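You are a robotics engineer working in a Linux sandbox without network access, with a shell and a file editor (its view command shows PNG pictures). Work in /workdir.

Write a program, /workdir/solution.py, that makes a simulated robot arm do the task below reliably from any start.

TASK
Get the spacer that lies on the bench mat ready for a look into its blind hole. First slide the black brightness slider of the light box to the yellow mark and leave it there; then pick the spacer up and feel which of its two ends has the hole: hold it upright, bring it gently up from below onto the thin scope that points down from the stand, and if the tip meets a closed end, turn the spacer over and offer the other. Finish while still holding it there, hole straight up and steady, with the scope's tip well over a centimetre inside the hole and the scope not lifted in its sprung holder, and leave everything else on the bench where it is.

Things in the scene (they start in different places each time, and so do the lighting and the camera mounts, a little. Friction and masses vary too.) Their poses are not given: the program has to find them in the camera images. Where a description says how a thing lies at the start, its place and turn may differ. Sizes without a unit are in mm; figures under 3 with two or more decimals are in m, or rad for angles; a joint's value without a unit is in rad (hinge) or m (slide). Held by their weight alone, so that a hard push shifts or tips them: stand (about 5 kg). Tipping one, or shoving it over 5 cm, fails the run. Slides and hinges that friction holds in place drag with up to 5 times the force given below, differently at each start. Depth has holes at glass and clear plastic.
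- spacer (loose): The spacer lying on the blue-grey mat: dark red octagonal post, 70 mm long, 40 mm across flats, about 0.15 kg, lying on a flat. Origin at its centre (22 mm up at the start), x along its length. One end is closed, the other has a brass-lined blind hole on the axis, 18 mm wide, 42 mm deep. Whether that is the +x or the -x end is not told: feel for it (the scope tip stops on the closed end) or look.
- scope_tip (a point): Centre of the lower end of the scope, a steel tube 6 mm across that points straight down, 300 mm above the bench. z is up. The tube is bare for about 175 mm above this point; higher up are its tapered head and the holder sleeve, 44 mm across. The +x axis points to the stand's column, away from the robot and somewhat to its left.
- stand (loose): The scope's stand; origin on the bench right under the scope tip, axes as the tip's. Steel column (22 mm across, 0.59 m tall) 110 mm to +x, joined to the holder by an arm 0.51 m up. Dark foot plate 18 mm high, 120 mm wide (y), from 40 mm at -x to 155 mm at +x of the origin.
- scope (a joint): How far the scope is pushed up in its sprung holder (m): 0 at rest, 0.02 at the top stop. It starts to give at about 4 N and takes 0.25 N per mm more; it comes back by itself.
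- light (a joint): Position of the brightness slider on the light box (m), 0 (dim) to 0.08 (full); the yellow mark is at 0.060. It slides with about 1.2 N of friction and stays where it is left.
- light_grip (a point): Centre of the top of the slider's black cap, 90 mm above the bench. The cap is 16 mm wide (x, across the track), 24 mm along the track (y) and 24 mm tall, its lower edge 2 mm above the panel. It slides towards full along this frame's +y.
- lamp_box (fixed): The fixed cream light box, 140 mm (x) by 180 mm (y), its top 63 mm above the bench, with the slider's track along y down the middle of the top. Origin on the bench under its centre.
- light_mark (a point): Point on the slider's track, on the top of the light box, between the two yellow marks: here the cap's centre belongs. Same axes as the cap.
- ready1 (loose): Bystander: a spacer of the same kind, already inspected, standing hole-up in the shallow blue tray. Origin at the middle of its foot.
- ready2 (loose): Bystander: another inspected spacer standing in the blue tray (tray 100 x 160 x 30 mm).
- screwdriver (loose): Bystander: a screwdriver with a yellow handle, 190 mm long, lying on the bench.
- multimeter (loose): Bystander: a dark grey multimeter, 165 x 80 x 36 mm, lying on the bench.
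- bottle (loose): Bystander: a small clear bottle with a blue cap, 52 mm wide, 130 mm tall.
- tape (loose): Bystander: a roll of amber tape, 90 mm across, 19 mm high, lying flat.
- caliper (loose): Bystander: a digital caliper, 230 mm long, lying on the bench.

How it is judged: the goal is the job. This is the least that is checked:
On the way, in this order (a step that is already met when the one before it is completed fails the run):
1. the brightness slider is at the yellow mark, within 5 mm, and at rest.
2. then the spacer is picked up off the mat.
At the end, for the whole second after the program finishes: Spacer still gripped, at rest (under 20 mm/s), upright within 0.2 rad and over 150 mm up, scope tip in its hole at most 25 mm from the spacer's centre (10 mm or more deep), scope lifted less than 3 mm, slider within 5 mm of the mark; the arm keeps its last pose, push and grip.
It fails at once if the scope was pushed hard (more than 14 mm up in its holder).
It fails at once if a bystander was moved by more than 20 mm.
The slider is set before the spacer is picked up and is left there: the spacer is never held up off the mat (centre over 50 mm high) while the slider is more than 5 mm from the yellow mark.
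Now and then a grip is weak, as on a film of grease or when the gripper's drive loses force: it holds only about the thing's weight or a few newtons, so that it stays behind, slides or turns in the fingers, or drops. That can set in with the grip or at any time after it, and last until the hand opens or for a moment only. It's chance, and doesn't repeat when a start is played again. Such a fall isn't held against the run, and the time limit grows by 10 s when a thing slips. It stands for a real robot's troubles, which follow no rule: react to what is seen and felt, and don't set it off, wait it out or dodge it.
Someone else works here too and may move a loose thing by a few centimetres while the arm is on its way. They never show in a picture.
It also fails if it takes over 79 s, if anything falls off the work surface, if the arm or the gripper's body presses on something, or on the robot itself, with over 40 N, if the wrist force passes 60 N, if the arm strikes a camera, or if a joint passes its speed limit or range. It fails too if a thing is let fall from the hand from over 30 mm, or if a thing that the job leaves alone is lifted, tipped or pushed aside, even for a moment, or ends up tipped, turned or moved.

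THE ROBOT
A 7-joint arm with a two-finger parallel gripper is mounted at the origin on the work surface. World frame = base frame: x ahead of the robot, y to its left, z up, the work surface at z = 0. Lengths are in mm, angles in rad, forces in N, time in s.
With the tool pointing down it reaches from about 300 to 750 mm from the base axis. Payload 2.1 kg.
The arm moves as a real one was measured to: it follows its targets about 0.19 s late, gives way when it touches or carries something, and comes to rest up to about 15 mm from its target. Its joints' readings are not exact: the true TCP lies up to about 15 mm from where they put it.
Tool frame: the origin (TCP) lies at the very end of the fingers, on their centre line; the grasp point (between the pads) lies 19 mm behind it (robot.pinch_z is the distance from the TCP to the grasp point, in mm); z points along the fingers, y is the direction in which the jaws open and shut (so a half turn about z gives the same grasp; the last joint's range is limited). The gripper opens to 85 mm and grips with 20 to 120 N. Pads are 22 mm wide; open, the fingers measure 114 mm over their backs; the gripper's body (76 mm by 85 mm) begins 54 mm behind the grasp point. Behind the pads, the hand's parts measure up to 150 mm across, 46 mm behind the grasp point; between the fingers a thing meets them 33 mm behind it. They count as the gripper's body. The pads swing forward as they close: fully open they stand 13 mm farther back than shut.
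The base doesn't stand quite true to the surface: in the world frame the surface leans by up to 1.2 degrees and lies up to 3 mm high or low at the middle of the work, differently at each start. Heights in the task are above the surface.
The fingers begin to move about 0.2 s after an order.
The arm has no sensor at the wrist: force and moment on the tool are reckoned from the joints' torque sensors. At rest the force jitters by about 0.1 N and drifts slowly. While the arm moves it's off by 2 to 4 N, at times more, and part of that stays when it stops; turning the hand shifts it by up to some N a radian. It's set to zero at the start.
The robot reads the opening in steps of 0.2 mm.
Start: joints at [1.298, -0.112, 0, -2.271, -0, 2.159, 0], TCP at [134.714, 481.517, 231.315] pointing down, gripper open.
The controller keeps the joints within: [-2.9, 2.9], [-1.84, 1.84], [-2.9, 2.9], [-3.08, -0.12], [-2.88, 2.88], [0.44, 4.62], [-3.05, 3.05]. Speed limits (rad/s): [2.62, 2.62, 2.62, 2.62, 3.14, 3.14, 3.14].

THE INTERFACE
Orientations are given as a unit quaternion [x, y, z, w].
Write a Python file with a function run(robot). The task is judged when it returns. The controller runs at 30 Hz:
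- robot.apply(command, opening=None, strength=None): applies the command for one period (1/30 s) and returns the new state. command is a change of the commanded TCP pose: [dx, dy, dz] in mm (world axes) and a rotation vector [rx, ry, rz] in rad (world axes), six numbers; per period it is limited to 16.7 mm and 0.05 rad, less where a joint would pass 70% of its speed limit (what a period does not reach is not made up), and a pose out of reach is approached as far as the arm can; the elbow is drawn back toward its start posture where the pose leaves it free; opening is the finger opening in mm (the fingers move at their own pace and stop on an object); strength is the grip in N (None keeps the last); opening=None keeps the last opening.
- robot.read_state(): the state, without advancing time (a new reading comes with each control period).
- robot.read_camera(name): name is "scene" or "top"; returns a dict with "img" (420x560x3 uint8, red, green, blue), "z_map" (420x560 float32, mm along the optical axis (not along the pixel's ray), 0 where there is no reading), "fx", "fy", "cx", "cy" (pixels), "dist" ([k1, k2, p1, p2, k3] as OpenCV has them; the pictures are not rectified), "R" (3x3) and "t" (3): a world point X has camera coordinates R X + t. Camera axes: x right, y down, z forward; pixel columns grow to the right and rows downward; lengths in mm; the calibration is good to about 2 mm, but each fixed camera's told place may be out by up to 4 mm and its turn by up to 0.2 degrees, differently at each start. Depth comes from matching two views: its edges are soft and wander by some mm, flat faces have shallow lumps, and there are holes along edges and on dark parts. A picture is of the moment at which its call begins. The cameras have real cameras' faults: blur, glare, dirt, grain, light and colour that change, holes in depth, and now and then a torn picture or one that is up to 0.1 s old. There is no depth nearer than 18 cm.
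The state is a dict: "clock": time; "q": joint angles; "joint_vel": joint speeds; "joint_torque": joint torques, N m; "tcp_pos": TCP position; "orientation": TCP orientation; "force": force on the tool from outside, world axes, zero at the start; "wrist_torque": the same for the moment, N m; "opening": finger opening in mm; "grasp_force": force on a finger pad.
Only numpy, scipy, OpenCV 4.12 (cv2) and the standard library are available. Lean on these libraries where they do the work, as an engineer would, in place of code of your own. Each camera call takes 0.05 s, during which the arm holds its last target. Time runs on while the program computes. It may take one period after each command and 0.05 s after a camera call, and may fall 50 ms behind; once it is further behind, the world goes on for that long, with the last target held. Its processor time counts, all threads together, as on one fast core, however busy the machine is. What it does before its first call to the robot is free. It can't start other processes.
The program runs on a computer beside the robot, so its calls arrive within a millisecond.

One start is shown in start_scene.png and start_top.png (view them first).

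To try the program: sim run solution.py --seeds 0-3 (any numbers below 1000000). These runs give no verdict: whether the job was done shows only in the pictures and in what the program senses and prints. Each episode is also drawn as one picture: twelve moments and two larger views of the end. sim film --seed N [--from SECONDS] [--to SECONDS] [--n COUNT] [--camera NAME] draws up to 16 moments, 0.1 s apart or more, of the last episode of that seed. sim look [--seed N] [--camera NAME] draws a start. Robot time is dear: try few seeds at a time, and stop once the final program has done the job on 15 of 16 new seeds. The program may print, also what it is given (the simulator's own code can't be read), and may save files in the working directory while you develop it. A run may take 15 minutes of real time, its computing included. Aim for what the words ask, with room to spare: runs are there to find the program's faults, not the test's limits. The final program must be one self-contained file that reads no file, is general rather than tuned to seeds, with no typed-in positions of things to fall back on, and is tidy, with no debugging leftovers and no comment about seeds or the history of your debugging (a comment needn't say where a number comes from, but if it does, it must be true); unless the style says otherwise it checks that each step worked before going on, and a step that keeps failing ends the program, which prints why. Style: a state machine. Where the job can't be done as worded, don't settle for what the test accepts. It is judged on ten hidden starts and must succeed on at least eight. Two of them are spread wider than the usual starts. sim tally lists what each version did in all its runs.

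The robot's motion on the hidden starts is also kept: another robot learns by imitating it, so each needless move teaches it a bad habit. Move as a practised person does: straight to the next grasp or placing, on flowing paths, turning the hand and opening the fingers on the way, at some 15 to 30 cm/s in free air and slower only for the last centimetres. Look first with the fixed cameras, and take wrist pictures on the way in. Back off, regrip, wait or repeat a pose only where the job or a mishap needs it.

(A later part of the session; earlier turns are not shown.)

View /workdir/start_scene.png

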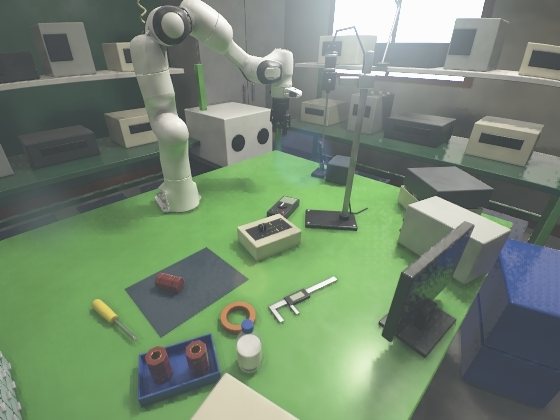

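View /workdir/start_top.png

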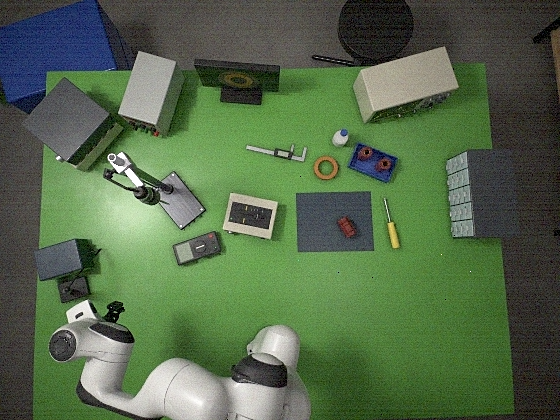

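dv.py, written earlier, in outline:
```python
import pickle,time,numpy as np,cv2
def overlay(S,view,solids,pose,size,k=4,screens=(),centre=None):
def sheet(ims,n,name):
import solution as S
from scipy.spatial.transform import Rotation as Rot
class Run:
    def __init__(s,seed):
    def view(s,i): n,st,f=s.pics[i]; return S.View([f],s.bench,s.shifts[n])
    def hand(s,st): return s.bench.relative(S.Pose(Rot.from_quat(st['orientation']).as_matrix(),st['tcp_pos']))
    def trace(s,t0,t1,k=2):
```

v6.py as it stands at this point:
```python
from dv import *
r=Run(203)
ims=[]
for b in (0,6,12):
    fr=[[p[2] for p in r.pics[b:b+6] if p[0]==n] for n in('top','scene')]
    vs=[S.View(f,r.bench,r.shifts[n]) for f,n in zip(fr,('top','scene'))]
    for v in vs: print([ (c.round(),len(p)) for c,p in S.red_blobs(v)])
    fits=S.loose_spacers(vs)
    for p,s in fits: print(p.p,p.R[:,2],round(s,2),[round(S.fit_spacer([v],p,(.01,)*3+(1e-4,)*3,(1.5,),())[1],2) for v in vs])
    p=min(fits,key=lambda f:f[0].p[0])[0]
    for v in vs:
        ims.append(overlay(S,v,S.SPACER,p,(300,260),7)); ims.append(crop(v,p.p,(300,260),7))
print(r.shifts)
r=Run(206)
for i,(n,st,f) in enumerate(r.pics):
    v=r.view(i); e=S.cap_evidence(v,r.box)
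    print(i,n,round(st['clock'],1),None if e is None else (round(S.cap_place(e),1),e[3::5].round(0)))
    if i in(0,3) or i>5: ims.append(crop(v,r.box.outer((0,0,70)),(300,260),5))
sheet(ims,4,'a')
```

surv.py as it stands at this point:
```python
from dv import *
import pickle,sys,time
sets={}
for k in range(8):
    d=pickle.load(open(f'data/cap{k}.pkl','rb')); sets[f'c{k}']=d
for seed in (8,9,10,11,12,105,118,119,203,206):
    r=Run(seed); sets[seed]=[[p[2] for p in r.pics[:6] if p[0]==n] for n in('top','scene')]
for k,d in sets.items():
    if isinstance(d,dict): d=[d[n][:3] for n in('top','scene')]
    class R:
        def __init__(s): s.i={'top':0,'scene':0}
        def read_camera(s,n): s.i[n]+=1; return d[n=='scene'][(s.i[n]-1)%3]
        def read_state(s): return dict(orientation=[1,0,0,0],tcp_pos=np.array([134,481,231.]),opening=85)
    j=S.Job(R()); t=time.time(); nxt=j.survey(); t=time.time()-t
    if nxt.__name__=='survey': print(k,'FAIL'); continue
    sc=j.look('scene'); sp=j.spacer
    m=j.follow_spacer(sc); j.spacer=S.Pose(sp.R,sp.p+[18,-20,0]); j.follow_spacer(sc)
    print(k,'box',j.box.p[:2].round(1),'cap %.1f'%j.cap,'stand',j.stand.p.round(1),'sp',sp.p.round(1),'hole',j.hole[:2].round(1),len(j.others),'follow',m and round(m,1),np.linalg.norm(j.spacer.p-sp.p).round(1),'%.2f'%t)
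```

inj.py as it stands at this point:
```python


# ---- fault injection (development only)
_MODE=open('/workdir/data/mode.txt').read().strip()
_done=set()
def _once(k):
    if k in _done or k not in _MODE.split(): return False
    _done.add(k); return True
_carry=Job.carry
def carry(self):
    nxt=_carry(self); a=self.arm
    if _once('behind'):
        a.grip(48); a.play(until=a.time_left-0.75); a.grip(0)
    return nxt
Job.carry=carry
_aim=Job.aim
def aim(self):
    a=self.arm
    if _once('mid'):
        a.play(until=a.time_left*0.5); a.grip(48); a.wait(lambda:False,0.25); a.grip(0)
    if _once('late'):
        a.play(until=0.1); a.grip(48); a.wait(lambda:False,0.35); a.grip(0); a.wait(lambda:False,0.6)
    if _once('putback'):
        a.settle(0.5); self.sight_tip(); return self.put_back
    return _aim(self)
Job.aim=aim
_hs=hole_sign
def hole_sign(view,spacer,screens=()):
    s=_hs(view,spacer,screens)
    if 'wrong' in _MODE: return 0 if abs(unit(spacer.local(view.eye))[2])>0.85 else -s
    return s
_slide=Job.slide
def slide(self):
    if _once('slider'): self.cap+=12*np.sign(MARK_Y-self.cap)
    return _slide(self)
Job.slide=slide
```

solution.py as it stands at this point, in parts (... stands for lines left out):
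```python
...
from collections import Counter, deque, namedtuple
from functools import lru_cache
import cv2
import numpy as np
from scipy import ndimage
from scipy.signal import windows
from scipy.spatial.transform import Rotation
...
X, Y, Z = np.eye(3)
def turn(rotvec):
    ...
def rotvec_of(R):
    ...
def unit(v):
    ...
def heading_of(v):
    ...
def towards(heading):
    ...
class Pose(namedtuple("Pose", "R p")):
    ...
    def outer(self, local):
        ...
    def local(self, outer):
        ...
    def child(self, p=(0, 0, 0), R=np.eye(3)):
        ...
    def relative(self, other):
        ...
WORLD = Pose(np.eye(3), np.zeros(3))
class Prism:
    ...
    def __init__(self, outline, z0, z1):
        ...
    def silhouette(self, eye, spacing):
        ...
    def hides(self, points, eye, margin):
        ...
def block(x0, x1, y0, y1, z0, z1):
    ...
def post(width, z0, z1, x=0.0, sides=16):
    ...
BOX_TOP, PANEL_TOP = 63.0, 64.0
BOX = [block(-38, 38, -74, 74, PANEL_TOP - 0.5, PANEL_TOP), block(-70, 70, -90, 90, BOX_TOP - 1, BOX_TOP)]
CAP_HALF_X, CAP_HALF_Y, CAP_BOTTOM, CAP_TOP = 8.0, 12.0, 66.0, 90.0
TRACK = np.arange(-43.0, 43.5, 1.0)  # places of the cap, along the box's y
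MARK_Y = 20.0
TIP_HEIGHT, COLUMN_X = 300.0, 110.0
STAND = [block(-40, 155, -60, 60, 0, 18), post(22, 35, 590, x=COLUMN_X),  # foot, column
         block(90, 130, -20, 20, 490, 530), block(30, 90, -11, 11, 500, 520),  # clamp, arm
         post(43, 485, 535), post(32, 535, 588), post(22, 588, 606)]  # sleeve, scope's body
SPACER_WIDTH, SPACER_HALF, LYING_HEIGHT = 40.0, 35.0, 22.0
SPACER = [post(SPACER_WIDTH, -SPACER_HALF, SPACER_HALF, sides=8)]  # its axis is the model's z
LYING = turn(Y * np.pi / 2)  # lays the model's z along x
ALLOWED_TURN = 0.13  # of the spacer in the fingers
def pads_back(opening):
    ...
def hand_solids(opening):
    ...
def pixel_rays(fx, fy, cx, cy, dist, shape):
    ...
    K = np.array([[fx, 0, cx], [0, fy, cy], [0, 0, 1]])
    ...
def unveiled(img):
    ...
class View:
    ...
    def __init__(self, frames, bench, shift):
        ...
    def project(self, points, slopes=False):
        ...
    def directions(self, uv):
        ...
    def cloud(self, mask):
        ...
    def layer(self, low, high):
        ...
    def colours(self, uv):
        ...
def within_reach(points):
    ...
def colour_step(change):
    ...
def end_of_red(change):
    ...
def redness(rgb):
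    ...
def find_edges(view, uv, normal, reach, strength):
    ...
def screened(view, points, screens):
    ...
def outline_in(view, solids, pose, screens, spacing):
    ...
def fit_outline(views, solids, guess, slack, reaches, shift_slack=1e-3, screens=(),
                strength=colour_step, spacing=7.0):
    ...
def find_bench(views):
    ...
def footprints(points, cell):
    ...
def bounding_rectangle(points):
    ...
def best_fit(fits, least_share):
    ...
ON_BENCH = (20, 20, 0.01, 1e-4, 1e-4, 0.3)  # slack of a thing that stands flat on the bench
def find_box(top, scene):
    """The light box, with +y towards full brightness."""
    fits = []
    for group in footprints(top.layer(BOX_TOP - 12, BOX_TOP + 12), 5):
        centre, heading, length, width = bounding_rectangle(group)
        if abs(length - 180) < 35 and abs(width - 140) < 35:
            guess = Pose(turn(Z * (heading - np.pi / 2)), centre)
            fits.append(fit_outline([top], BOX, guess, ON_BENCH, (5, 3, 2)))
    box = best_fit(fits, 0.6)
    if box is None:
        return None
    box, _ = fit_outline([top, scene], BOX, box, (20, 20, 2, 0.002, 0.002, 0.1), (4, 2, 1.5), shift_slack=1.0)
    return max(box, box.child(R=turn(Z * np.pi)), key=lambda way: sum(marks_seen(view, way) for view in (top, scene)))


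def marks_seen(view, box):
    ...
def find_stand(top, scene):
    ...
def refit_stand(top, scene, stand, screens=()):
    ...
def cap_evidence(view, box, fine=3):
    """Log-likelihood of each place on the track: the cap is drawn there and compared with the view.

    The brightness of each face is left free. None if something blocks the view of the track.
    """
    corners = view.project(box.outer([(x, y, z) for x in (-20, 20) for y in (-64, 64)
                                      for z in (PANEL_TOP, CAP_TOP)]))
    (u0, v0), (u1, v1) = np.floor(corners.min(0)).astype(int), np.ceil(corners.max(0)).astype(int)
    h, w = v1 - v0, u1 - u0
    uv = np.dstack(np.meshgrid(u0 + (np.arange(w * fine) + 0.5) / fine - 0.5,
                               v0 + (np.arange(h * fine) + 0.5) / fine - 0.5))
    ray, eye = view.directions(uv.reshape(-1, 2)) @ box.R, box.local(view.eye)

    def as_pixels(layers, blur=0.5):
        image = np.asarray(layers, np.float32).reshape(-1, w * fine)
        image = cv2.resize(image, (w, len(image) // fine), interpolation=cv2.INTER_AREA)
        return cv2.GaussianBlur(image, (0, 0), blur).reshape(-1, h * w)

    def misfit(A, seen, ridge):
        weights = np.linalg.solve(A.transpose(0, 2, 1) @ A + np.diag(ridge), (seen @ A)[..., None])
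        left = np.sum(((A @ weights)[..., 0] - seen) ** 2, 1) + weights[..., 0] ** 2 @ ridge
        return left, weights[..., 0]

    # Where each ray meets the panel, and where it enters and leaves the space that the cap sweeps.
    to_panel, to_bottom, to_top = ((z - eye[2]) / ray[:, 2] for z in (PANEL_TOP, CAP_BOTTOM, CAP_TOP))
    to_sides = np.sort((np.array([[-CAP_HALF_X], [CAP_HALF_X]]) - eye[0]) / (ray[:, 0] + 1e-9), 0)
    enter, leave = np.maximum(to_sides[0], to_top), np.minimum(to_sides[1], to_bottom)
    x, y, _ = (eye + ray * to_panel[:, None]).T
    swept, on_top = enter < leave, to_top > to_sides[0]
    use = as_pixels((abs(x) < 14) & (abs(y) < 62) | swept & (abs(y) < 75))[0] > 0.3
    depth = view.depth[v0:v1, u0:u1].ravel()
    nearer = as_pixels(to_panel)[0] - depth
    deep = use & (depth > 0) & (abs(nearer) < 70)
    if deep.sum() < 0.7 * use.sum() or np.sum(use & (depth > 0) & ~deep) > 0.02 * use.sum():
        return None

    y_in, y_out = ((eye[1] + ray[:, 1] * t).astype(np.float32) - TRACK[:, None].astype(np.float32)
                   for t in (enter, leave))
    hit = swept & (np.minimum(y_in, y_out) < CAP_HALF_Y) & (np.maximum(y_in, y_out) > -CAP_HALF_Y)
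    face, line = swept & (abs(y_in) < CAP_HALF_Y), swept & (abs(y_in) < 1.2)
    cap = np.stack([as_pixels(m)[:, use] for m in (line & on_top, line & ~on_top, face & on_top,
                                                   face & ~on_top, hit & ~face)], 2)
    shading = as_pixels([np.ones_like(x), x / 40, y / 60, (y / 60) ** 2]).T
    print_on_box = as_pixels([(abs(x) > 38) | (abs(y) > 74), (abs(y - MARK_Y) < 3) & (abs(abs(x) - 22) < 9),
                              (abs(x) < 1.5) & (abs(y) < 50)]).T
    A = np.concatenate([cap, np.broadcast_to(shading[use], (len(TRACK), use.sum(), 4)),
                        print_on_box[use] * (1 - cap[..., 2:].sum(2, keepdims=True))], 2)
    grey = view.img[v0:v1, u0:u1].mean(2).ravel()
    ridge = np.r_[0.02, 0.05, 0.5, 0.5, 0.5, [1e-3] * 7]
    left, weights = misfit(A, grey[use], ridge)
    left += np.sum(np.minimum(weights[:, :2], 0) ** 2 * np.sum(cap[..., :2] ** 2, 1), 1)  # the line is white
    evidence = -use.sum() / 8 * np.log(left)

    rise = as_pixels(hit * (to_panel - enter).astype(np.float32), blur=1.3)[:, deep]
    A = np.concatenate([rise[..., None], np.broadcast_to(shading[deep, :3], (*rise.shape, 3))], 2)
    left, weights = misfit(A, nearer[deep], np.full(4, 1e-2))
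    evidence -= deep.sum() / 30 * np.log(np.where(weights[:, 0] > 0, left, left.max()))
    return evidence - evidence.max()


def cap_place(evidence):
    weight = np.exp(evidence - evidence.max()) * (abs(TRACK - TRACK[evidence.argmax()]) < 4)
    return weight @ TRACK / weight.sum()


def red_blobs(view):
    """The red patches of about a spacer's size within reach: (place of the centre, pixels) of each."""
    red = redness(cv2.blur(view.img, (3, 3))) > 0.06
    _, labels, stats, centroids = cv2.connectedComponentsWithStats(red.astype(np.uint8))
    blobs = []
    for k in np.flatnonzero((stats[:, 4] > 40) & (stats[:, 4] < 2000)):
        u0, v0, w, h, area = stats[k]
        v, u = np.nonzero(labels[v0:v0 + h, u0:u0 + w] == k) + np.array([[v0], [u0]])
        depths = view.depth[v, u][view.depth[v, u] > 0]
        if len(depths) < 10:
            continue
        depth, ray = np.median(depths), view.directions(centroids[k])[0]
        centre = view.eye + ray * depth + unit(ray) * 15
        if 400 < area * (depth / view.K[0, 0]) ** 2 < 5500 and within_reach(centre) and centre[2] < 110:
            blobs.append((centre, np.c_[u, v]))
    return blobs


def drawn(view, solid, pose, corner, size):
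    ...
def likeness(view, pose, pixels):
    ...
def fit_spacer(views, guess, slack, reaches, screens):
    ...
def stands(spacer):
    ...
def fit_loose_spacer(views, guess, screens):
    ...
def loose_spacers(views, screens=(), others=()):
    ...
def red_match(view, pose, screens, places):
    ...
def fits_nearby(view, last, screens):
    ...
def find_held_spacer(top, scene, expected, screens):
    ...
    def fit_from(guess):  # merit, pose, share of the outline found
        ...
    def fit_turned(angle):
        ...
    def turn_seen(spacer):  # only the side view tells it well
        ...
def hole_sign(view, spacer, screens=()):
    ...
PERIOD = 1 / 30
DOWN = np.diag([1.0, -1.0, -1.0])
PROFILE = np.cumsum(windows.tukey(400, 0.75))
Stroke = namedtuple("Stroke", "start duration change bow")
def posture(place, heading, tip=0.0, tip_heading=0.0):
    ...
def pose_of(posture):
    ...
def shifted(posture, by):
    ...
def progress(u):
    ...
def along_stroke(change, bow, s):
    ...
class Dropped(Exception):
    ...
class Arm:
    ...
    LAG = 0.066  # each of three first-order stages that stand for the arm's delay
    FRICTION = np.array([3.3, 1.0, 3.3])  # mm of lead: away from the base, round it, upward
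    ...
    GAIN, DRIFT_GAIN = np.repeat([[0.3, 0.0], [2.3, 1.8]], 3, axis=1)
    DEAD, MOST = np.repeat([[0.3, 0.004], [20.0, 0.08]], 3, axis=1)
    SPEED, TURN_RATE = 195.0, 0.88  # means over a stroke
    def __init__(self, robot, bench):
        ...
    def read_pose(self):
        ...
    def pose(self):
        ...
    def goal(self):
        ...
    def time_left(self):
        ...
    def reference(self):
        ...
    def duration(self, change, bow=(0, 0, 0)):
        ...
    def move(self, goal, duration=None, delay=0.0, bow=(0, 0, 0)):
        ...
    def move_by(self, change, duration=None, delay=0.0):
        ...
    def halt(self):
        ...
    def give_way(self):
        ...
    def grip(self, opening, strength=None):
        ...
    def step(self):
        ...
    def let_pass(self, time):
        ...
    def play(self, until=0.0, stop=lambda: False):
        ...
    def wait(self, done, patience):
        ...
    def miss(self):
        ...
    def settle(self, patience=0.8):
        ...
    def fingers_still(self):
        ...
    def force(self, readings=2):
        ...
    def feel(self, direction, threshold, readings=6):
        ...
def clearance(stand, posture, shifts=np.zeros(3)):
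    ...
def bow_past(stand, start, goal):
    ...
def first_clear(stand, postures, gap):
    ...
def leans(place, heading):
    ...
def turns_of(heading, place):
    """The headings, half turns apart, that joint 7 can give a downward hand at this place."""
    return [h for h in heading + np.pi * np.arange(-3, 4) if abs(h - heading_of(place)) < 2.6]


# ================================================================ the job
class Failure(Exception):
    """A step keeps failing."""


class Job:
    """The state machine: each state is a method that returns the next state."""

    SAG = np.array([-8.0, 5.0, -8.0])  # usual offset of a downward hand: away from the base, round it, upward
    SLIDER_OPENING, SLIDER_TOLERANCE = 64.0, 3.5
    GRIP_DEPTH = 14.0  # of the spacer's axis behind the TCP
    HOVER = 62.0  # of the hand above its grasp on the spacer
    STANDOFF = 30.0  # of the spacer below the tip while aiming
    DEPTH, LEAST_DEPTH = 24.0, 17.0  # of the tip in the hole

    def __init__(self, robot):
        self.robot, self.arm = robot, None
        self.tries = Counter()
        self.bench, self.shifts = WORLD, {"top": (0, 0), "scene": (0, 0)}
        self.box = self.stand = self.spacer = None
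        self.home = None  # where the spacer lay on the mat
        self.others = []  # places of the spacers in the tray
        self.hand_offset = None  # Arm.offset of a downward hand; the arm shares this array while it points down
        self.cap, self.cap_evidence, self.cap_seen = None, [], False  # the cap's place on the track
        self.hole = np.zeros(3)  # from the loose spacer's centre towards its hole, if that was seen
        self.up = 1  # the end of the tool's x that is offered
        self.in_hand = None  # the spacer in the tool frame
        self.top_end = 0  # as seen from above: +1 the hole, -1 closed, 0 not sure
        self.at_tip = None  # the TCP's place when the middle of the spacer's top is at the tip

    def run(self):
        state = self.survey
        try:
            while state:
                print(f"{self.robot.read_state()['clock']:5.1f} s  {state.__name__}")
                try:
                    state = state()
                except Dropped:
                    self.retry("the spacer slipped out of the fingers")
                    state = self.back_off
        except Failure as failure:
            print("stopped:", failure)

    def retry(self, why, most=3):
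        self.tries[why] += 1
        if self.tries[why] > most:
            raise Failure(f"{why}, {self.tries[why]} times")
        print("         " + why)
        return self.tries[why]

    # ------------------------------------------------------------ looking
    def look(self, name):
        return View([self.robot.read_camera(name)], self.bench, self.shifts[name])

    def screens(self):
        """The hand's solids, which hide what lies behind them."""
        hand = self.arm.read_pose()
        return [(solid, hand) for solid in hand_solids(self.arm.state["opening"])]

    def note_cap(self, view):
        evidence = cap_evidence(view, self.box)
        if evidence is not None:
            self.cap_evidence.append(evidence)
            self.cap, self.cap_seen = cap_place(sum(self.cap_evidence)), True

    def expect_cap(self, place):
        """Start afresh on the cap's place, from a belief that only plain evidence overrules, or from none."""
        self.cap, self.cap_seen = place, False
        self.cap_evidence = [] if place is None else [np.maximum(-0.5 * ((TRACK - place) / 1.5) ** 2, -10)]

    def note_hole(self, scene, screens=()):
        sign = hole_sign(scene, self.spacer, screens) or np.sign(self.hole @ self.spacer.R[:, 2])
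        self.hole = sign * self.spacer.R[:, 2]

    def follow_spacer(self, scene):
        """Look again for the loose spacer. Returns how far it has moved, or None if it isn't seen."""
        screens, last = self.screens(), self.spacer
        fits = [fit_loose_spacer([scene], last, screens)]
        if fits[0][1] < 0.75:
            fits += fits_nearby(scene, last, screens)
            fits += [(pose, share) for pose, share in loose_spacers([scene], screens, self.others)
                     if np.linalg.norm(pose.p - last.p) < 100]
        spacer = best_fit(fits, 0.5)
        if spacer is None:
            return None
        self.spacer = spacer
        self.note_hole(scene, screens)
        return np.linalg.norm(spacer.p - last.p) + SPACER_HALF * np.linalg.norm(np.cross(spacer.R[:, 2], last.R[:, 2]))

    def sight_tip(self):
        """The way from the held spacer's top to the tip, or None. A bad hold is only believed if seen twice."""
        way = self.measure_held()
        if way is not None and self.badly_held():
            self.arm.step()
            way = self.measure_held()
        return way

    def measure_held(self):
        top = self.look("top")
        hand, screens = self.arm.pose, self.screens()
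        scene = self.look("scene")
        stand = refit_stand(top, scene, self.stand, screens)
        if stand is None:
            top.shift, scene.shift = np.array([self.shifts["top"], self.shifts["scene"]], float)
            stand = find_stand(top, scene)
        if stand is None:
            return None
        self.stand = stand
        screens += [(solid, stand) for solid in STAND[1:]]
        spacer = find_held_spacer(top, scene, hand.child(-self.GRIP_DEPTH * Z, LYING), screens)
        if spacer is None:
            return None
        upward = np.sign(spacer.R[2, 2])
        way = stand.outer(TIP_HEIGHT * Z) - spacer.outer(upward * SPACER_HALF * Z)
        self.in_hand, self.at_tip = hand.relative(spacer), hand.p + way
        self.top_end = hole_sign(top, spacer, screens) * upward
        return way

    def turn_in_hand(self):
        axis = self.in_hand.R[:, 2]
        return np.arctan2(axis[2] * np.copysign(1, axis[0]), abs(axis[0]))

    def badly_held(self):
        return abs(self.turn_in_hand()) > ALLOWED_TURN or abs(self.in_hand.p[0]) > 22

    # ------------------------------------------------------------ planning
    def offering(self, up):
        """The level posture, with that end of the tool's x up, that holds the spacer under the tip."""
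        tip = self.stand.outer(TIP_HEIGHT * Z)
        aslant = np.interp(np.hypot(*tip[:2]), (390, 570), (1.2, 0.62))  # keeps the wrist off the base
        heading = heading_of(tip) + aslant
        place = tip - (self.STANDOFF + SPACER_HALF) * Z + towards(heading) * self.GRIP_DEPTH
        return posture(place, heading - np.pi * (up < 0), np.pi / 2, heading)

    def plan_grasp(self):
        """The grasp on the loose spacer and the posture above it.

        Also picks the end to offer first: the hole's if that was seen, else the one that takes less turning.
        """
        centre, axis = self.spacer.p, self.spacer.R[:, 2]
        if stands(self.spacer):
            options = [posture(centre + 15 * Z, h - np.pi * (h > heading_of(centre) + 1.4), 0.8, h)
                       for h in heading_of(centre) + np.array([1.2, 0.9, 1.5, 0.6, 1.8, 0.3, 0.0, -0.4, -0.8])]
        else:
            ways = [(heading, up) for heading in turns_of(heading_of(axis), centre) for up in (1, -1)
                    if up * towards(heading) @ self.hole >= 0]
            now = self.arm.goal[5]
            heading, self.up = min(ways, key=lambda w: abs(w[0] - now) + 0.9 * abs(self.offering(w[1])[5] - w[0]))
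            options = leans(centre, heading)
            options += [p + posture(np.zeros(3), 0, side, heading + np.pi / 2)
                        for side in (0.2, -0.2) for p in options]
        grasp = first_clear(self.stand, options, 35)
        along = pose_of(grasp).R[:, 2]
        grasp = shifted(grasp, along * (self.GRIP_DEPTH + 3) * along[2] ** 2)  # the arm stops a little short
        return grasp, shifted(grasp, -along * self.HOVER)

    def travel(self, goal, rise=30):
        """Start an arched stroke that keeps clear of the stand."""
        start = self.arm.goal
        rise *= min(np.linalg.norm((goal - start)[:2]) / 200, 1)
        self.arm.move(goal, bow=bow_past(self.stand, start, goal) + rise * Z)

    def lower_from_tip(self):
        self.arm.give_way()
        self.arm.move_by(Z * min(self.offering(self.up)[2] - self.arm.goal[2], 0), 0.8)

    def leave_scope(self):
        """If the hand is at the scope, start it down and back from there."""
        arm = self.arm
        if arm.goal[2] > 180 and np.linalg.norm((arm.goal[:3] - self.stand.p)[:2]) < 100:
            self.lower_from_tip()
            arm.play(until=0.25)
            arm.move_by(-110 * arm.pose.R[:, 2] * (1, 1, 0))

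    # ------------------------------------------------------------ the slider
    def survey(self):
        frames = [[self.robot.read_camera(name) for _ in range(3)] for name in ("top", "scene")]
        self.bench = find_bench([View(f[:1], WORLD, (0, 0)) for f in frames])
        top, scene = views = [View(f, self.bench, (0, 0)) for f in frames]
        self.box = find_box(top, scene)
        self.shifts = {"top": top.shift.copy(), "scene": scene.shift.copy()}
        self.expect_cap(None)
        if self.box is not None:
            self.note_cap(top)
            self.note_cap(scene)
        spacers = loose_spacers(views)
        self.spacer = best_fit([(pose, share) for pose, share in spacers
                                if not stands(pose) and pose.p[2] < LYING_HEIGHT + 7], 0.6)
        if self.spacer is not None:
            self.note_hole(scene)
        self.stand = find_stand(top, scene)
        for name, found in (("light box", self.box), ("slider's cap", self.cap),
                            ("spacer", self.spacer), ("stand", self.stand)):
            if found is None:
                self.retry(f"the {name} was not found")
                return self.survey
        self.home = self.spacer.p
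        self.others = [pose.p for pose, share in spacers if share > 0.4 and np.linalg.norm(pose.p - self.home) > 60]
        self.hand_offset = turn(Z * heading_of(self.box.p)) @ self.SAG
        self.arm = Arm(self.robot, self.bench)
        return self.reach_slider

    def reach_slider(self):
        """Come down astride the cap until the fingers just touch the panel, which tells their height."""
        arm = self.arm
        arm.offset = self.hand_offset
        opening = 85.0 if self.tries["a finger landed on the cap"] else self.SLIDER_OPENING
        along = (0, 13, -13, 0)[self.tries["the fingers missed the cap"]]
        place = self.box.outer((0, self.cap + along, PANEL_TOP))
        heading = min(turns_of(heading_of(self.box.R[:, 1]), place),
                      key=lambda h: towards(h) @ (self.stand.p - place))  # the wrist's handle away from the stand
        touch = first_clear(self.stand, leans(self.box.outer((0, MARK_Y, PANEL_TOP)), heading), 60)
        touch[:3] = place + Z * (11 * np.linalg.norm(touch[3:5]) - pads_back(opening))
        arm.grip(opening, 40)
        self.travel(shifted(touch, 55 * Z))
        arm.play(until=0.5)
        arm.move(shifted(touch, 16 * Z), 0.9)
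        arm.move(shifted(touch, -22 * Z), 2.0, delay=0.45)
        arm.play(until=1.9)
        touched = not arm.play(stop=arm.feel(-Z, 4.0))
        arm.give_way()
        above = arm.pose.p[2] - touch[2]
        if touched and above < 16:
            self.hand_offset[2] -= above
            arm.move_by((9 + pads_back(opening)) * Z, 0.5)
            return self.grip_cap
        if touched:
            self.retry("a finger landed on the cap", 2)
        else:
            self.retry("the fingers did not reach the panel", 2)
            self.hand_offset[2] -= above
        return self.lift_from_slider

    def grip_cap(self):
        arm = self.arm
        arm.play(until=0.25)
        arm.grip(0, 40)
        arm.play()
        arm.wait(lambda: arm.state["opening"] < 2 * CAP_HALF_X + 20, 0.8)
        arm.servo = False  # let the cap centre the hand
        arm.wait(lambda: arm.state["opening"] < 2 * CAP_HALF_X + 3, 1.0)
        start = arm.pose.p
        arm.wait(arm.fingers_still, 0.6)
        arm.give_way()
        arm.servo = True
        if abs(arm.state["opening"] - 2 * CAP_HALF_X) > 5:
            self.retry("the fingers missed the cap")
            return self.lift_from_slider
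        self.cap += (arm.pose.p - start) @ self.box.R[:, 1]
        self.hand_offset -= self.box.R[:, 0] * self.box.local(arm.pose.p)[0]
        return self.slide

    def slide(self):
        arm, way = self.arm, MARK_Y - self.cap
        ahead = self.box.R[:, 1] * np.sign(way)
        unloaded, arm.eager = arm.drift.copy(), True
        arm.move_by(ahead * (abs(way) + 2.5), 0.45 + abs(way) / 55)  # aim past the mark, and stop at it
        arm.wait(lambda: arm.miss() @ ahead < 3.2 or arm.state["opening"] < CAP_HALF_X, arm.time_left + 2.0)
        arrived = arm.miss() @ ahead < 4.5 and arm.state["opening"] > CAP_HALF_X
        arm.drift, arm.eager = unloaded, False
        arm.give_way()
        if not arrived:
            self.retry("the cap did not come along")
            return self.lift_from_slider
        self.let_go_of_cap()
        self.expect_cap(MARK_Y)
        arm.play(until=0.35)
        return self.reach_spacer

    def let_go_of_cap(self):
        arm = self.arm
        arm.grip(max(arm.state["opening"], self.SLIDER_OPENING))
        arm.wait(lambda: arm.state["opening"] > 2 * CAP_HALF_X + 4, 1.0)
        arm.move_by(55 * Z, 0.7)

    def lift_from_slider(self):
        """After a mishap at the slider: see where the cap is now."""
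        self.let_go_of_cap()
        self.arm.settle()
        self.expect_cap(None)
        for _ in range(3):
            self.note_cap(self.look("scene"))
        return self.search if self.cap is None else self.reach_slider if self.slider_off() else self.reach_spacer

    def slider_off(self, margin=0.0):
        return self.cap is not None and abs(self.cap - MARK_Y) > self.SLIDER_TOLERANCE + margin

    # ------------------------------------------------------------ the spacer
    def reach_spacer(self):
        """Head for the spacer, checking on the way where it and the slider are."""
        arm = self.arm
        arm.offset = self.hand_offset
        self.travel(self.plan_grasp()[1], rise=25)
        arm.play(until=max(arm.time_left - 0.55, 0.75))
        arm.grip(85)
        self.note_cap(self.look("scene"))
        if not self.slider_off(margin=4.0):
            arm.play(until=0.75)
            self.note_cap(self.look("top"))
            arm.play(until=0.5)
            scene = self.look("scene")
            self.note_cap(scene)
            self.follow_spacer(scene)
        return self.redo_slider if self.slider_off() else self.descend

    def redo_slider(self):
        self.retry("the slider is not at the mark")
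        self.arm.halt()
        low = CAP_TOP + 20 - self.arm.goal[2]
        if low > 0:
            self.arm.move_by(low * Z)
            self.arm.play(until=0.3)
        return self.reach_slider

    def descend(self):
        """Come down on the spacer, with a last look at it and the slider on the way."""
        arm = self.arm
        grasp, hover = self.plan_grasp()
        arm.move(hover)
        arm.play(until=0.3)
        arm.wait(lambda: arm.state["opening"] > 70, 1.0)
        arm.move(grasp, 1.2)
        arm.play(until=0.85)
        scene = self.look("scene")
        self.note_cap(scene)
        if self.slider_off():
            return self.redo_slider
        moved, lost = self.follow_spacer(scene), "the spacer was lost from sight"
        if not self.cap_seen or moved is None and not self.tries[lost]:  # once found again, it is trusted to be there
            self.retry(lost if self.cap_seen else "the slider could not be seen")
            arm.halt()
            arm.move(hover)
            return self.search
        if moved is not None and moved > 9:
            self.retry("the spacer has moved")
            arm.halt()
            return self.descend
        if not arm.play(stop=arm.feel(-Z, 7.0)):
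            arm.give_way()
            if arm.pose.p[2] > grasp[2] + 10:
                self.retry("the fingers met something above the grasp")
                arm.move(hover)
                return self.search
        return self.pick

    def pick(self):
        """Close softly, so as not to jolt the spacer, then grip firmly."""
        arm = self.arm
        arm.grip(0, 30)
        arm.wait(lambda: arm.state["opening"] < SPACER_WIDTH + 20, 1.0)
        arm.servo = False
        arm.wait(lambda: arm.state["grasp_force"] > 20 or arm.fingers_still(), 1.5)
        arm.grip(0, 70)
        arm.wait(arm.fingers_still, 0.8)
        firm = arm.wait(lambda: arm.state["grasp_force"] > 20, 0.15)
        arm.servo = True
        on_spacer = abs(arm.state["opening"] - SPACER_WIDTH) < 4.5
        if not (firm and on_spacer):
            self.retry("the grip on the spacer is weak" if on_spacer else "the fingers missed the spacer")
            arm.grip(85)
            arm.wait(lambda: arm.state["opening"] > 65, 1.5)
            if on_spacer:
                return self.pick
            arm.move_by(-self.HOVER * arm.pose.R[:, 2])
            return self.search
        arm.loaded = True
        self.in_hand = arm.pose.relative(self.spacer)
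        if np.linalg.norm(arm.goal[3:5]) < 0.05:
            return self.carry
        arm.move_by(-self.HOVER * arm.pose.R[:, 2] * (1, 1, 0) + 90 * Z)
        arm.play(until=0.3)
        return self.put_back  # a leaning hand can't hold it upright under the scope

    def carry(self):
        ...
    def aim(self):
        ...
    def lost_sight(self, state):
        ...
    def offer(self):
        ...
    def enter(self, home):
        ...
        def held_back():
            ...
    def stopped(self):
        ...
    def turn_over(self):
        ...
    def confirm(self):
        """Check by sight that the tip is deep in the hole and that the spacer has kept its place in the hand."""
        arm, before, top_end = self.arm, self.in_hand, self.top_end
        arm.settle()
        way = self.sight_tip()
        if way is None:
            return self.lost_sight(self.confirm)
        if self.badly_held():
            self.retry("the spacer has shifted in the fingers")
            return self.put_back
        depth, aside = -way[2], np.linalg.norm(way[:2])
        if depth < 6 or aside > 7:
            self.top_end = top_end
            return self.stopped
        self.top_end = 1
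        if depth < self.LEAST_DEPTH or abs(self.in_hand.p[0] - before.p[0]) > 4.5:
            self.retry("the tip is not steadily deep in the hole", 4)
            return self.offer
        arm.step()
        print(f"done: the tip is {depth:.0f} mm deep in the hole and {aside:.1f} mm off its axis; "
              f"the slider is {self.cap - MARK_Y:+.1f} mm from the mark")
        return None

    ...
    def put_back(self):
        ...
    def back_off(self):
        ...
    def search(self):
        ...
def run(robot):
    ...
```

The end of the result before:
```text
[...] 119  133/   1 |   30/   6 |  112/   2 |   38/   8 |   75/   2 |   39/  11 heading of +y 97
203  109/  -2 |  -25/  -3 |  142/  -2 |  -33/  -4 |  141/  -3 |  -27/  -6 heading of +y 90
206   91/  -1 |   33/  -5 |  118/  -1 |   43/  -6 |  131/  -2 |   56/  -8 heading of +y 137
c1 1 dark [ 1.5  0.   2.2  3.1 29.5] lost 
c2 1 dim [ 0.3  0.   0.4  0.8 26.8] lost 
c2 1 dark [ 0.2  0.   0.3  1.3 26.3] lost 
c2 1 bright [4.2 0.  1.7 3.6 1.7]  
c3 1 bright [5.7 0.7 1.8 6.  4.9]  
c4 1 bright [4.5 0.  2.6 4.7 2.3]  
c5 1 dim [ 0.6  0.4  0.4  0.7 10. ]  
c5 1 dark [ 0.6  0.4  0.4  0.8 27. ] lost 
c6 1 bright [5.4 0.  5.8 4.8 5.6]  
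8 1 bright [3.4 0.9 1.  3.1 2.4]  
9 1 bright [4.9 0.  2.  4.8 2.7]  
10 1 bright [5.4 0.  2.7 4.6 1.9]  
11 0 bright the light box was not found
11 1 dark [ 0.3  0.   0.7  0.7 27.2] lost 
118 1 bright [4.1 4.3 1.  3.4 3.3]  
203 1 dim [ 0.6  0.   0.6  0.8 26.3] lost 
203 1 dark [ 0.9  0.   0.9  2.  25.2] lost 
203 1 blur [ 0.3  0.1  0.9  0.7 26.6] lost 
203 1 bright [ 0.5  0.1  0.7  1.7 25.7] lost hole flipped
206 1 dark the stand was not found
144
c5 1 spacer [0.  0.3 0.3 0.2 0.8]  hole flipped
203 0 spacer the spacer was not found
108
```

```bash
cd /workdir && python3 - <<'P'
s=open('solution.py').read()
s=s.replace("key=lambda way: sum(marks_seen(view, way) for view in (top, scene)))","key=lambda way: marks_seen(top, way))")
open('solution.py','w').write(s)
P
python3 -m pyflakes solution.py; sed -n '/    def search/,$p' solution.py; sim run solution.py --seeds 203,206 | grep -v drawn
```

```text
    def search(self):
        """Find the loose spacer, at rest, and the slider; draw the arm back if it is in the way."""
        arm, last = self.arm, None
        arm.settle(0.3)
        self.expect_cap(self.cap)
        for _ in range(12):
            views = [self.look("top"), self.look("scene")]
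            spacer = best_fit(loose_spacers(views, self.screens(), self.others), 0.6)
            if spacer is None and last is None:
                break
            if spacer is not None and last is not None and np.linalg.norm(spacer.p - last.p) < 3:
                for view in views:
                    self.note_cap(view)
                if not self.cap_seen:
                    break
                self.spacer = spacer
                self.note_hole(views[1], self.screens())
                return self.reach_slider if self.slider_off(margin=1.5) else self.reach_spacer
            last = spacer
            arm.wait(lambda: False, 0.1)
        attempt = self.retry("the spacer or the slider is out of sight", 3)
        bearing = heading_of(self.home) - 0.7 * (attempt % 2) + 0.2
        self.travel(posture(330 * towards(bearing) + 220 * Z, np.clip(arm.goal[5], bearing - 2, bearing + 2)))
        return self.search


def run(robot):
    Job(robot).run()
seed 203: ran (21.97 s, 0.71 s of it while the program computed)
  peaks (forces smoothed over 0.04 s; joint_speed as a share of its limit): {'wrist_N': 11.16, 'joint_speed': 0.45}; upsets: ['spacer was moved 23 mm at 9.0 s']
  printed:
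      0.0 s  survey
      0.4 s  reach_slider
      4.6 s  grip_cap
      5.6 s  slide
      7.3 s  reach_spacer
      9.5 s  descend
     11.0 s  pick
     11.7 s  carry
     11.7 s  aim
     16.8 s  offer
     19.2 s  confirm
             the tip is not steadily deep in the hole
     19.3 s  offer
     20.5 s  confirm
    done: the tip is 23 mm deep in the hole and 1.1 mm off its axis; the slider is +2.0 mm from the mark
seed 206: ran (30.95 s, 0.13 s of it while the program computed)
  peaks (forces smoothed over 0.04 s; joint_speed as a share of its limit): {'wrist_N': 14.64, 'joint_speed': 0.49}; upsets: ['spacer was moved 22 mm at 8.3 s']
  printed:
      0.0 s  survey
      0.4 s  reach_slider
      4.5 s  grip_cap
      5.5 s  slide
      7.3 s  reach_spacer
      8.6 s  redo_slider
             the slider is not at the mark
      8.7 s  reach_slider
     11.3 s  grip_cap
     12.2 s  slide
     14.3 s  reach_spacer
     15.6 s  descend
     17.1 s  pick
     17.7 s  carry
     17.7 s  aim
     20.9 s  offer
     22.8 s  stopped
             the tip met a closed end
     22.8 s  turn_over
     23.1 s  aim
     26.8 s  offer
     29.5 s  confirm
    done: the tip is 22 mm deep in the hole and 0.5 mm off its axis; the slider is +1.0 mm from the mark
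2 run
```

```bash
cd /workdir && cp pics/$(ls -t pics | grep 'film_.*_206' | head -1) pics/keep206b.png; cat > inj2.py <<'P'


def redo_slider(self):
    print('   cap',self.cap); a=self.arm
    for _ in range(4):
        self.look('scene'); self.look('top'); a.wait(lambda:False,.15)
    a.move(self.plan_grasp()[0]); a.settle()
    self.look('scene'); self.look('top')
    a.move_by((-120,-60,100)); a.settle(); self.look('scene'); self.look('top')
Job.redo_slider=redo_slider
Job.pick=redo_slider
P
bash goj.sh 206; cat > v6.py <<'P'
from dv import *
r=Run(206); ims=[]
for i,(n,st,f) in enumerate(r.pics):
    v=r.view(i); e=S.cap_evidence(v,r.box)
    print(i,n,round(st['clock'],1),r.box.local(r.hand(st).p).round(),None if e is None else (round(S.cap_place(e),1),e[43::3].round(0)))
    if i>5: ims.append(crop(v,r.box.outer((0,0,70)),(240,220),4))
im=cv2.imread('pics/keep206b.png'); ims.append(cv2.resize(im[840:950,215:335],(240,220),interpolation=cv2.INTER_CUBIC))
sheet(ims,5,'a')
P
python3 v6.py
```

View /workdir/pics/a.png

```text
seed 206: ran (13.62 s, 0.12 s of it while the program computed)
  peaks (forces smoothed over 0.04 s; joint_speed as a share of its limit): {'wrist_N': 14.63, 'joint_speed': 0.49}; upsets: ['spacer was moved 22 mm at 8.2 s']
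  printed:
      0.0 s  survey
      0.4 s  reach_slider
      4.5 s  grip_cap
      5.5 s  slide
      7.2 s  reach_spacer
      8.6 s  descend
      9.2 s  redo_slider
       cap 24.257874490197953
    rec 557356
seed 206 drawn, picture: /workdir/pics/film_65_206.png
1 run
0 top 0.0 [ 26. 512. 243.] (np.float64(-19.0), array([-32., -32., -32., -32., -32., -32., -32., -32., -32., -32., -32., -32., -32., -32., -32.]))
1 top 0.1 [ 26. 512. 243.] (np.float64(-19.0), array([-36., -35., -35., -35., -35., -35., -35., -35., -35., -35., -35., -35., -35., -35., -36.]))
2 top 0.1 [ 26. 512. 243.] (np.float64(-19.0), array([-35., -35., -35., -34., -35., -35., -35., -35., -35., -35., -35., -35., -35., -35., -35.]))
3 scene 0.1 [ 26. 512. 243.] (np.float64(-20.6), array([ -8.,  -9.,  -9.,  -9.,  -9.,  -9., -10., -12., -12., -12., -12., -12., -12., -12., -12.]))
4 scene 0.2 [ 26. 512. 243.] (np.float64(-20.0), array([ -9.,  -9.,  -9.,  -9., -10., -11., -12., -12., -13., -13., -14., -14., -14., -14., -14.]))
5 scene 0.2 [ 26. 512. 243.] (np.float64(-19.8), array([-10., -10., -10., -10., -10., -11., -11., -12., -12., -13., -13., -14., -14., -14., -14.]))
6 scene 7.8 [ -6.  -8. 145.] (np.float64(27.2), array([-8., -8., -9., -8., -7., -6., -4., -3., -1.,  0., -0., -1., -2., -3., -5.]))
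7 top 8.3 [-80. -73. 136.] None
8 scene 8.6 [-128. -117.  125.] (np.float64(25.5), array([-5., -5., -5., -4., -3., -2., -1., -2., -0., -0., -1., -1., -1., -3., -6.]))
9 scene 9.2 [-183. -154.   79.] (np.float64(31.4), array([-10., -10., -10.,  -9., -10., -10.,  -9.,  -8.,  -4.,  -2.,  -1.,  -0.,  -2.,  -4.,  -8.]))
10 scene 9.2 [-182. -154.   77.] None
11 top 9.3 [-181. -154.   75.] (np.float64(21.2), array([-17., -16., -15., -14., -12.,  -9.,  -8.,   0.,  -9., -13., -15., -17., -17., -18., -18.]))
12 scene 9.4 [-180. -153.   69.] None
13 top 9.5 [-180. -154.   67.] (np.float64(21.2), array([-18., -18., -17., -17., -15., -12., -10.,   0.,  -8., -12., -15., -17., -17., -18., -19.]))
14 scene 9.7 [-181. -154.   60.] (np.float64(29.5), array([-7., -7., -7., -7., -7., -8., -6., -4., -2., -1., -0., -0., -1., -2., -5.]))
15 top 9.7 [-181. -155.   57.] (np.float64(21.2), array([-18., -17., -16., -15., -13., -10.,  -8.,   0.,  -8., -11., -14., -16., -16., -17., -18.]))
16 scene 9.9 [-181. -154.   48.] (np.float64(29.7), array([-6., -6., -6., -6., -7., -9., -7., -6., -2., -1., -0., -0., -2., -3., -6.]))
17 top 10.0 [-181. -154.   45.] (np.float64(21.1), array([-17., -16., -15., -14., -12.,  -9.,  -7.,   0.,  -9., -13., -15., -16., -16., -17., -17.]))
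18 scene 10.6 [-182. -152.   18.] (np.float64(25.3), array([-9., -9., -9., -8., -7., -6., -3., -2., -0., -1., -2., -3., -6., -7., -9.]))
19 top 10.7 [-181. -153.   18.] (np.float64(21.1), array([-20., -19., -18., -16., -14., -11.,  -8.,   0.,  -9., -14., -17., -19., -20., -20., -20.]))
20 scene 12.2 [-302. -111.  119.] (np.float64(29.4), array([ -9.,  -9.,  -9.,  -7.,  -6.,  -6.,  -4.,  -4.,  -1.,  -1.,  -0.,  -1.,  -4.,  -7., -10.]))
21 top 12.3 [-302. -111.  119.] (np.float64(21.6), array([-20., -19., -17., -17., -17., -14., -11.,  -0.,  -6., -11., -13., -17., -19., -20., -21.]))
```

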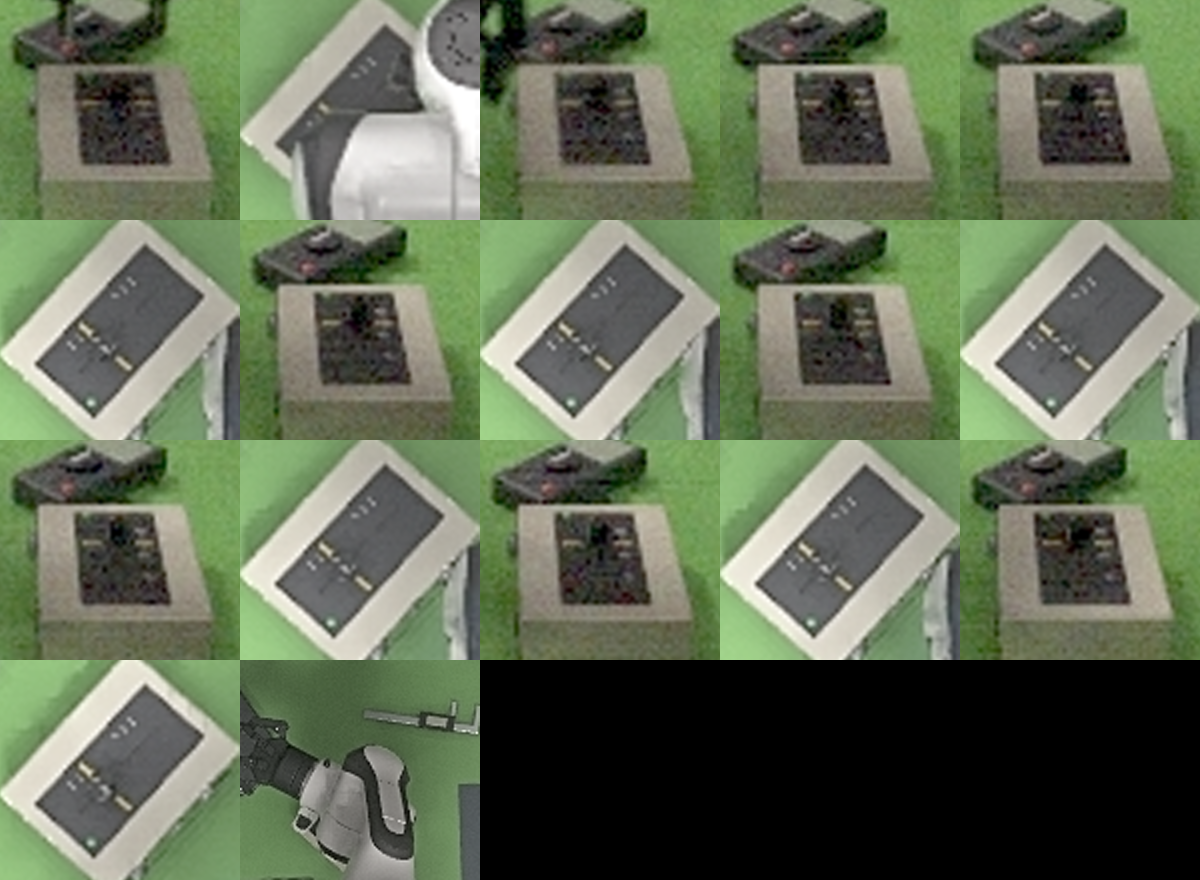

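```bash
cd /workdir && python3 - <<'P'
s=open('solution.py').read()
def rep(a,b):
    global s
    assert s.count(a)==1,(s.count(a),a)
    s=s.replace(a,b)
rep("    return evidence - evidence.max()\n","    evidence -= evidence.max()\n    return evidence * min(-np.median(evidence) / 18, 1)  # a faint view is easily misled\n")
rep(s[s.index("def cap_place(evidence):"):s.index("def red_blobs")],'''class Cap:
    """Where the cap is on its track, by a prior belief and the pictures taken since."""

    def __init__(self, box, expected=None):
        self.box, self.place, self.seen = box, expected, {}
        self.prior = 0.0 if expected is None else np.maximum(-0.5 * ((TRACK - expected) / 1.5) ** 2, -10)

    def note(self, name, view):
        evidence = cap_evidence(view, self.box)
        if evidence is None:
            return
        self.seen.setdefault(name, []).append(evidence)
        total = self.prior + sum(np.mean(e, 0) for e in self.seen.values())  # a camera repeats its own errors
        weight = np.exp(total - total.max()) * (abs(TRACK - TRACK[total.argmax()]) < 4)
        self.place = weight @ TRACK / weight.sum()

    def off_mark(self, tolerance=3.5):
        return abs(self.place - MARK_Y) > tolerance


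''')
rep(s[s.index("    def note_cap(self, view):"):s.index("    def note_hole(self")],"")
rep("        self.cap, self.cap_evidence, self.cap_seen = None, [], False  # the cap's place on the track\n","")
rep("self.box = self.stand = self.spacer = None","self.box = self.cap = self.stand = self.spacer = None")
rep("SLIDER_OPENING, SLIDER_TOLERANCE = 64.0, 3.5","SLIDER_OPENING = 64.0")
rep('''        self.expect_cap(None)
        if self.box is not None:
            self.note_cap(top)
            self.note_cap(scene)
''','''        self.cap = Cap(self.box)
        if self.box is not None:
            self.cap.note("top", top)
            self.cap.note("scene", scene)
''')
rep('''("slider's cap", self.cap)''','''("slider's cap", self.cap.place)''')
rep("self.cap + along","self.cap.place + along")
rep("self.cap += (arm","self.cap.place += (arm")
rep("MARK_Y - self.cap\n","MARK_Y - self.cap.place\n")
rep("self.expect_cap(MARK_Y)","self.cap = Cap(self.box, expected=MARK_Y)")
rep(s[s.index("        self.expect_cap(None)\n        for _ in range(3)"):s.index("    # ------------------------------------------------------------ the spacer\n")],'''        self.cap = Cap(self.box)
        for _ in range(3):
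            self.cap.note("scene", self.look("scene"))
        return self.search if not self.cap.seen else self.reach_slider if self.cap.off_mark() else self.reach_spacer

    def redo_slider(self):
        self.retry("the slider is not at the mark")
        self.arm.halt()
        low = CAP_TOP + 20 - self.arm.goal[2]
        if low > 0:
            self.arm.move_by(low * Z)
            self.arm.play(until=0.3)
        return self.reach_slider

''')
rep(s[s.index('        self.note_cap(self.look("scene"))\n        if not self.slider_off(margin=4.0)'):s.index("    def descend(self):")],'''        self.cap.note("scene", self.look("scene"))
        if not self.cap.off_mark(7.0):
            arm.play(until=0.5)
            scene = self.look("scene")
            self.cap.note("scene", scene)
            self.follow_spacer(scene)
        return self.redo_slider if self.cap.off_mark(5.0) else self.descend

''')
rep(s[s.index('        scene = self.look("scene")\n        self.note_cap(scene)'):s.index("            arm.halt()\n            arm.move(hover)")],'''        moved, lost = self.follow_spacer(self.look("scene")), "the spacer was lost from sight"
        if moved is None and not self.tries[lost]:  # once found again, it is trusted to be there
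            self.retry(lost)
''')
rep("with a last look at it and the slider on the way","with a last look on the way")
rep('''        """Close softly, so as not to jolt the spacer, then grip firmly."""
        arm = self.arm
''','''        """Check the slider from above, then close softly, so as not to jolt the spacer, and grip firmly."""
        arm = self.arm
        self.cap.note("top", self.look("top"))
        if not self.cap.seen:
            self.retry("the slider could not be seen")
            arm.move_by(-self.HOVER * arm.pose.R[:, 2])
            return self.search
        if self.cap.off_mark():
            return self.redo_slider
''')
rep("{self.cap - MARK_Y:+.1f}","{self.cap.place - MARK_Y:+.1f}")
rep("self.expect_cap(self.cap)","self.cap = Cap(self.box, expected=self.cap.place)")
rep('''                for view in views:
                    self.note_cap(view)
                if not self.cap_seen:''','''                for name, view in zip(("top", "scene"), views):
                    self.cap.note(name, view)
                if not self.cap.seen:''')
rep("self.slider_off(margin=1.5)","self.cap.off_mark(5.0)")
open('solution.py','w').write(s)
P
grep -nE "note_cap|expect_cap|slider_off|cap_seen|cap_place" solution.py; awk 'length>120' solution.py; sed -i 's/j\.cap\b/j.cap.place/g; s/j0\.cap\b/j0.cap.place/g' surv.py veil.py dim.py; sed -i 's/self.cap+=12\*np.sign(MARK_Y-self.cap)/self.cap.place+=6*np.sign(MARK_Y-self.cap.place)/' inj.py; python3 surv.py | cut -c1-42; cat > capreplay.py <<'P'
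from dv import *
for seed in (1,2,3,4,5,6,7,8,9,10,11,12,105,118,119,206):
    r=Run(seed); out=[]
    for shift in (0,5,-5,15):
        # pretend the slide should have ended `shift` away from where the cap really is
        c=S.Cap(r.box,20+shift); tr=[]
        for n,st,f in r.pics[6+(seed==9):12]:
            c.note(n,S.View([f],r.bench,r.shifts[n])); tr.append('%.0f'%(c.place-20))
        out.append(' '.join(tr))
    print(seed,' | '.join(out))
P
python3 capreplay.py
```

```text
c0 box [607.4  39.1] cap -14.0 stand [452.
c1 box [450.1  49.6] cap -30.0 stand [425.
c2 box [536.2  87.4] cap -21.0 stand [439.
c3 box [440.8  52.7] cap -20.1 stand [613.
c4 box [633.1  -6.8] cap -9.0 stand [543.2
c5 box [557.2 108. ] cap -15.1 stand [502.
c6 box [558.4 -30.4] cap -38.0 stand [476.
c7 box [432.1  59.7] cap -12.0 stand [564.
8 box [567.3  41.9] cap -36.1 stand [495.9
9 box [541.3  62.8] cap -39.0 stand [619.5
10 box [610.8 -15.3] cap -26.0 stand [558.
11 box [441.1  86.2] cap -5.9 stand [608. 
12 box [504.8  74.9] cap -9.0 stand [646. 
105 box [456.3 103. ] cap -18.0 stand [648
118 box [586.3 -88. ] cap -25.1 stand [552
119 box [478.2  13.3] cap -20.0 stand [539
203 box [446.3 133.4] cap -15.0 stand [594
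206 box [493.1 110.2] cap -19.0 stand [599
1 1 1 1 1 -0 -0 | 3 3 3 3 -0 -0 | -1 -1 -1 -0 -0 -0 | 2 2 2 2 -0 -0
2 0 -1 -1 -1 -1 -1 | 5 -1 -1 -1 -1 -1 | -5 -1 -2 -2 -2 -2 | 15 -1 -1 -1 -1 -1
3 0 -2 -2 -2 -2 -2 | 5 -2 -2 -2 -2 -2 | -5 -2 -2 -2 -2 -2 | 15 -2 -2 -2 -2 -2
4 1 0 0 0 0 0 | 1 0 0 0 0 0 | 1 0 0 0 0 0 | 1 0 0 0 0 0
5 -1 -1 -1 -0 -1 -1 | -0 -0 0 0 -1 -1 | -1 -1 -1 -1 -1 -1 | -1 -1 -1 -0 -1 -1
6 0 0 1 1 -0 -0 | 1 1 1 2 -0 -0 | -0 -0 -0 0 -1 -1 | 1 1 1 1 -0 -0
7 2 1 1 1 1 1 | 2 1 1 1 1 1 | 2 0 0 0 0 0 | 2 1 1 1 1 1
8 -0 -0 -0 -0 -0 -0 | 1 0 0 0 0 0 | -1 -1 -1 -1 -1 -1 | -0 -0 -0 -0 -0 -0
9 0 -1 -1 -1 -1 | 1 -1 -1 -1 -1 | -1 -1 -1 -1 -1 | 0 -1 -1 -1 -1
10 1 1 2 2 1 1 | 3 3 3 3 1 1 | -1 -1 -0 0 1 1 | 2 2 2 2 1 1
11 0 0 0 0 0 0 | 2 1 1 0 0 0 | -0 -0 -0 -0 -0 -0 | 0 0 0 0 0 0
12 2 1 1 1 1 1 | 5 1 1 1 1 1 | 2 1 1 1 1 1 | 3 1 1 1 1 1
105 2 1 1 1 1 1 | 3 1 1 1 1 1 | 2 1 1 1 1 1 | 3 1 1 1 1 1
118 2 2 2 2 1 1 | 2 2 2 2 1 1 | 2 2 2 2 1 1 | 2 2 2 2 1 1
119 1 1 1 1 1 1 | 2 2 2 2 2 2 | 0 0 0 0 0 0 | 1 1 2 2 2 2
206 0 0 0 0 0 1 | 5 5 5 5 5 2 | -4 -4 -5 -5 -5 0 | 14 14 15 15 15 1
```

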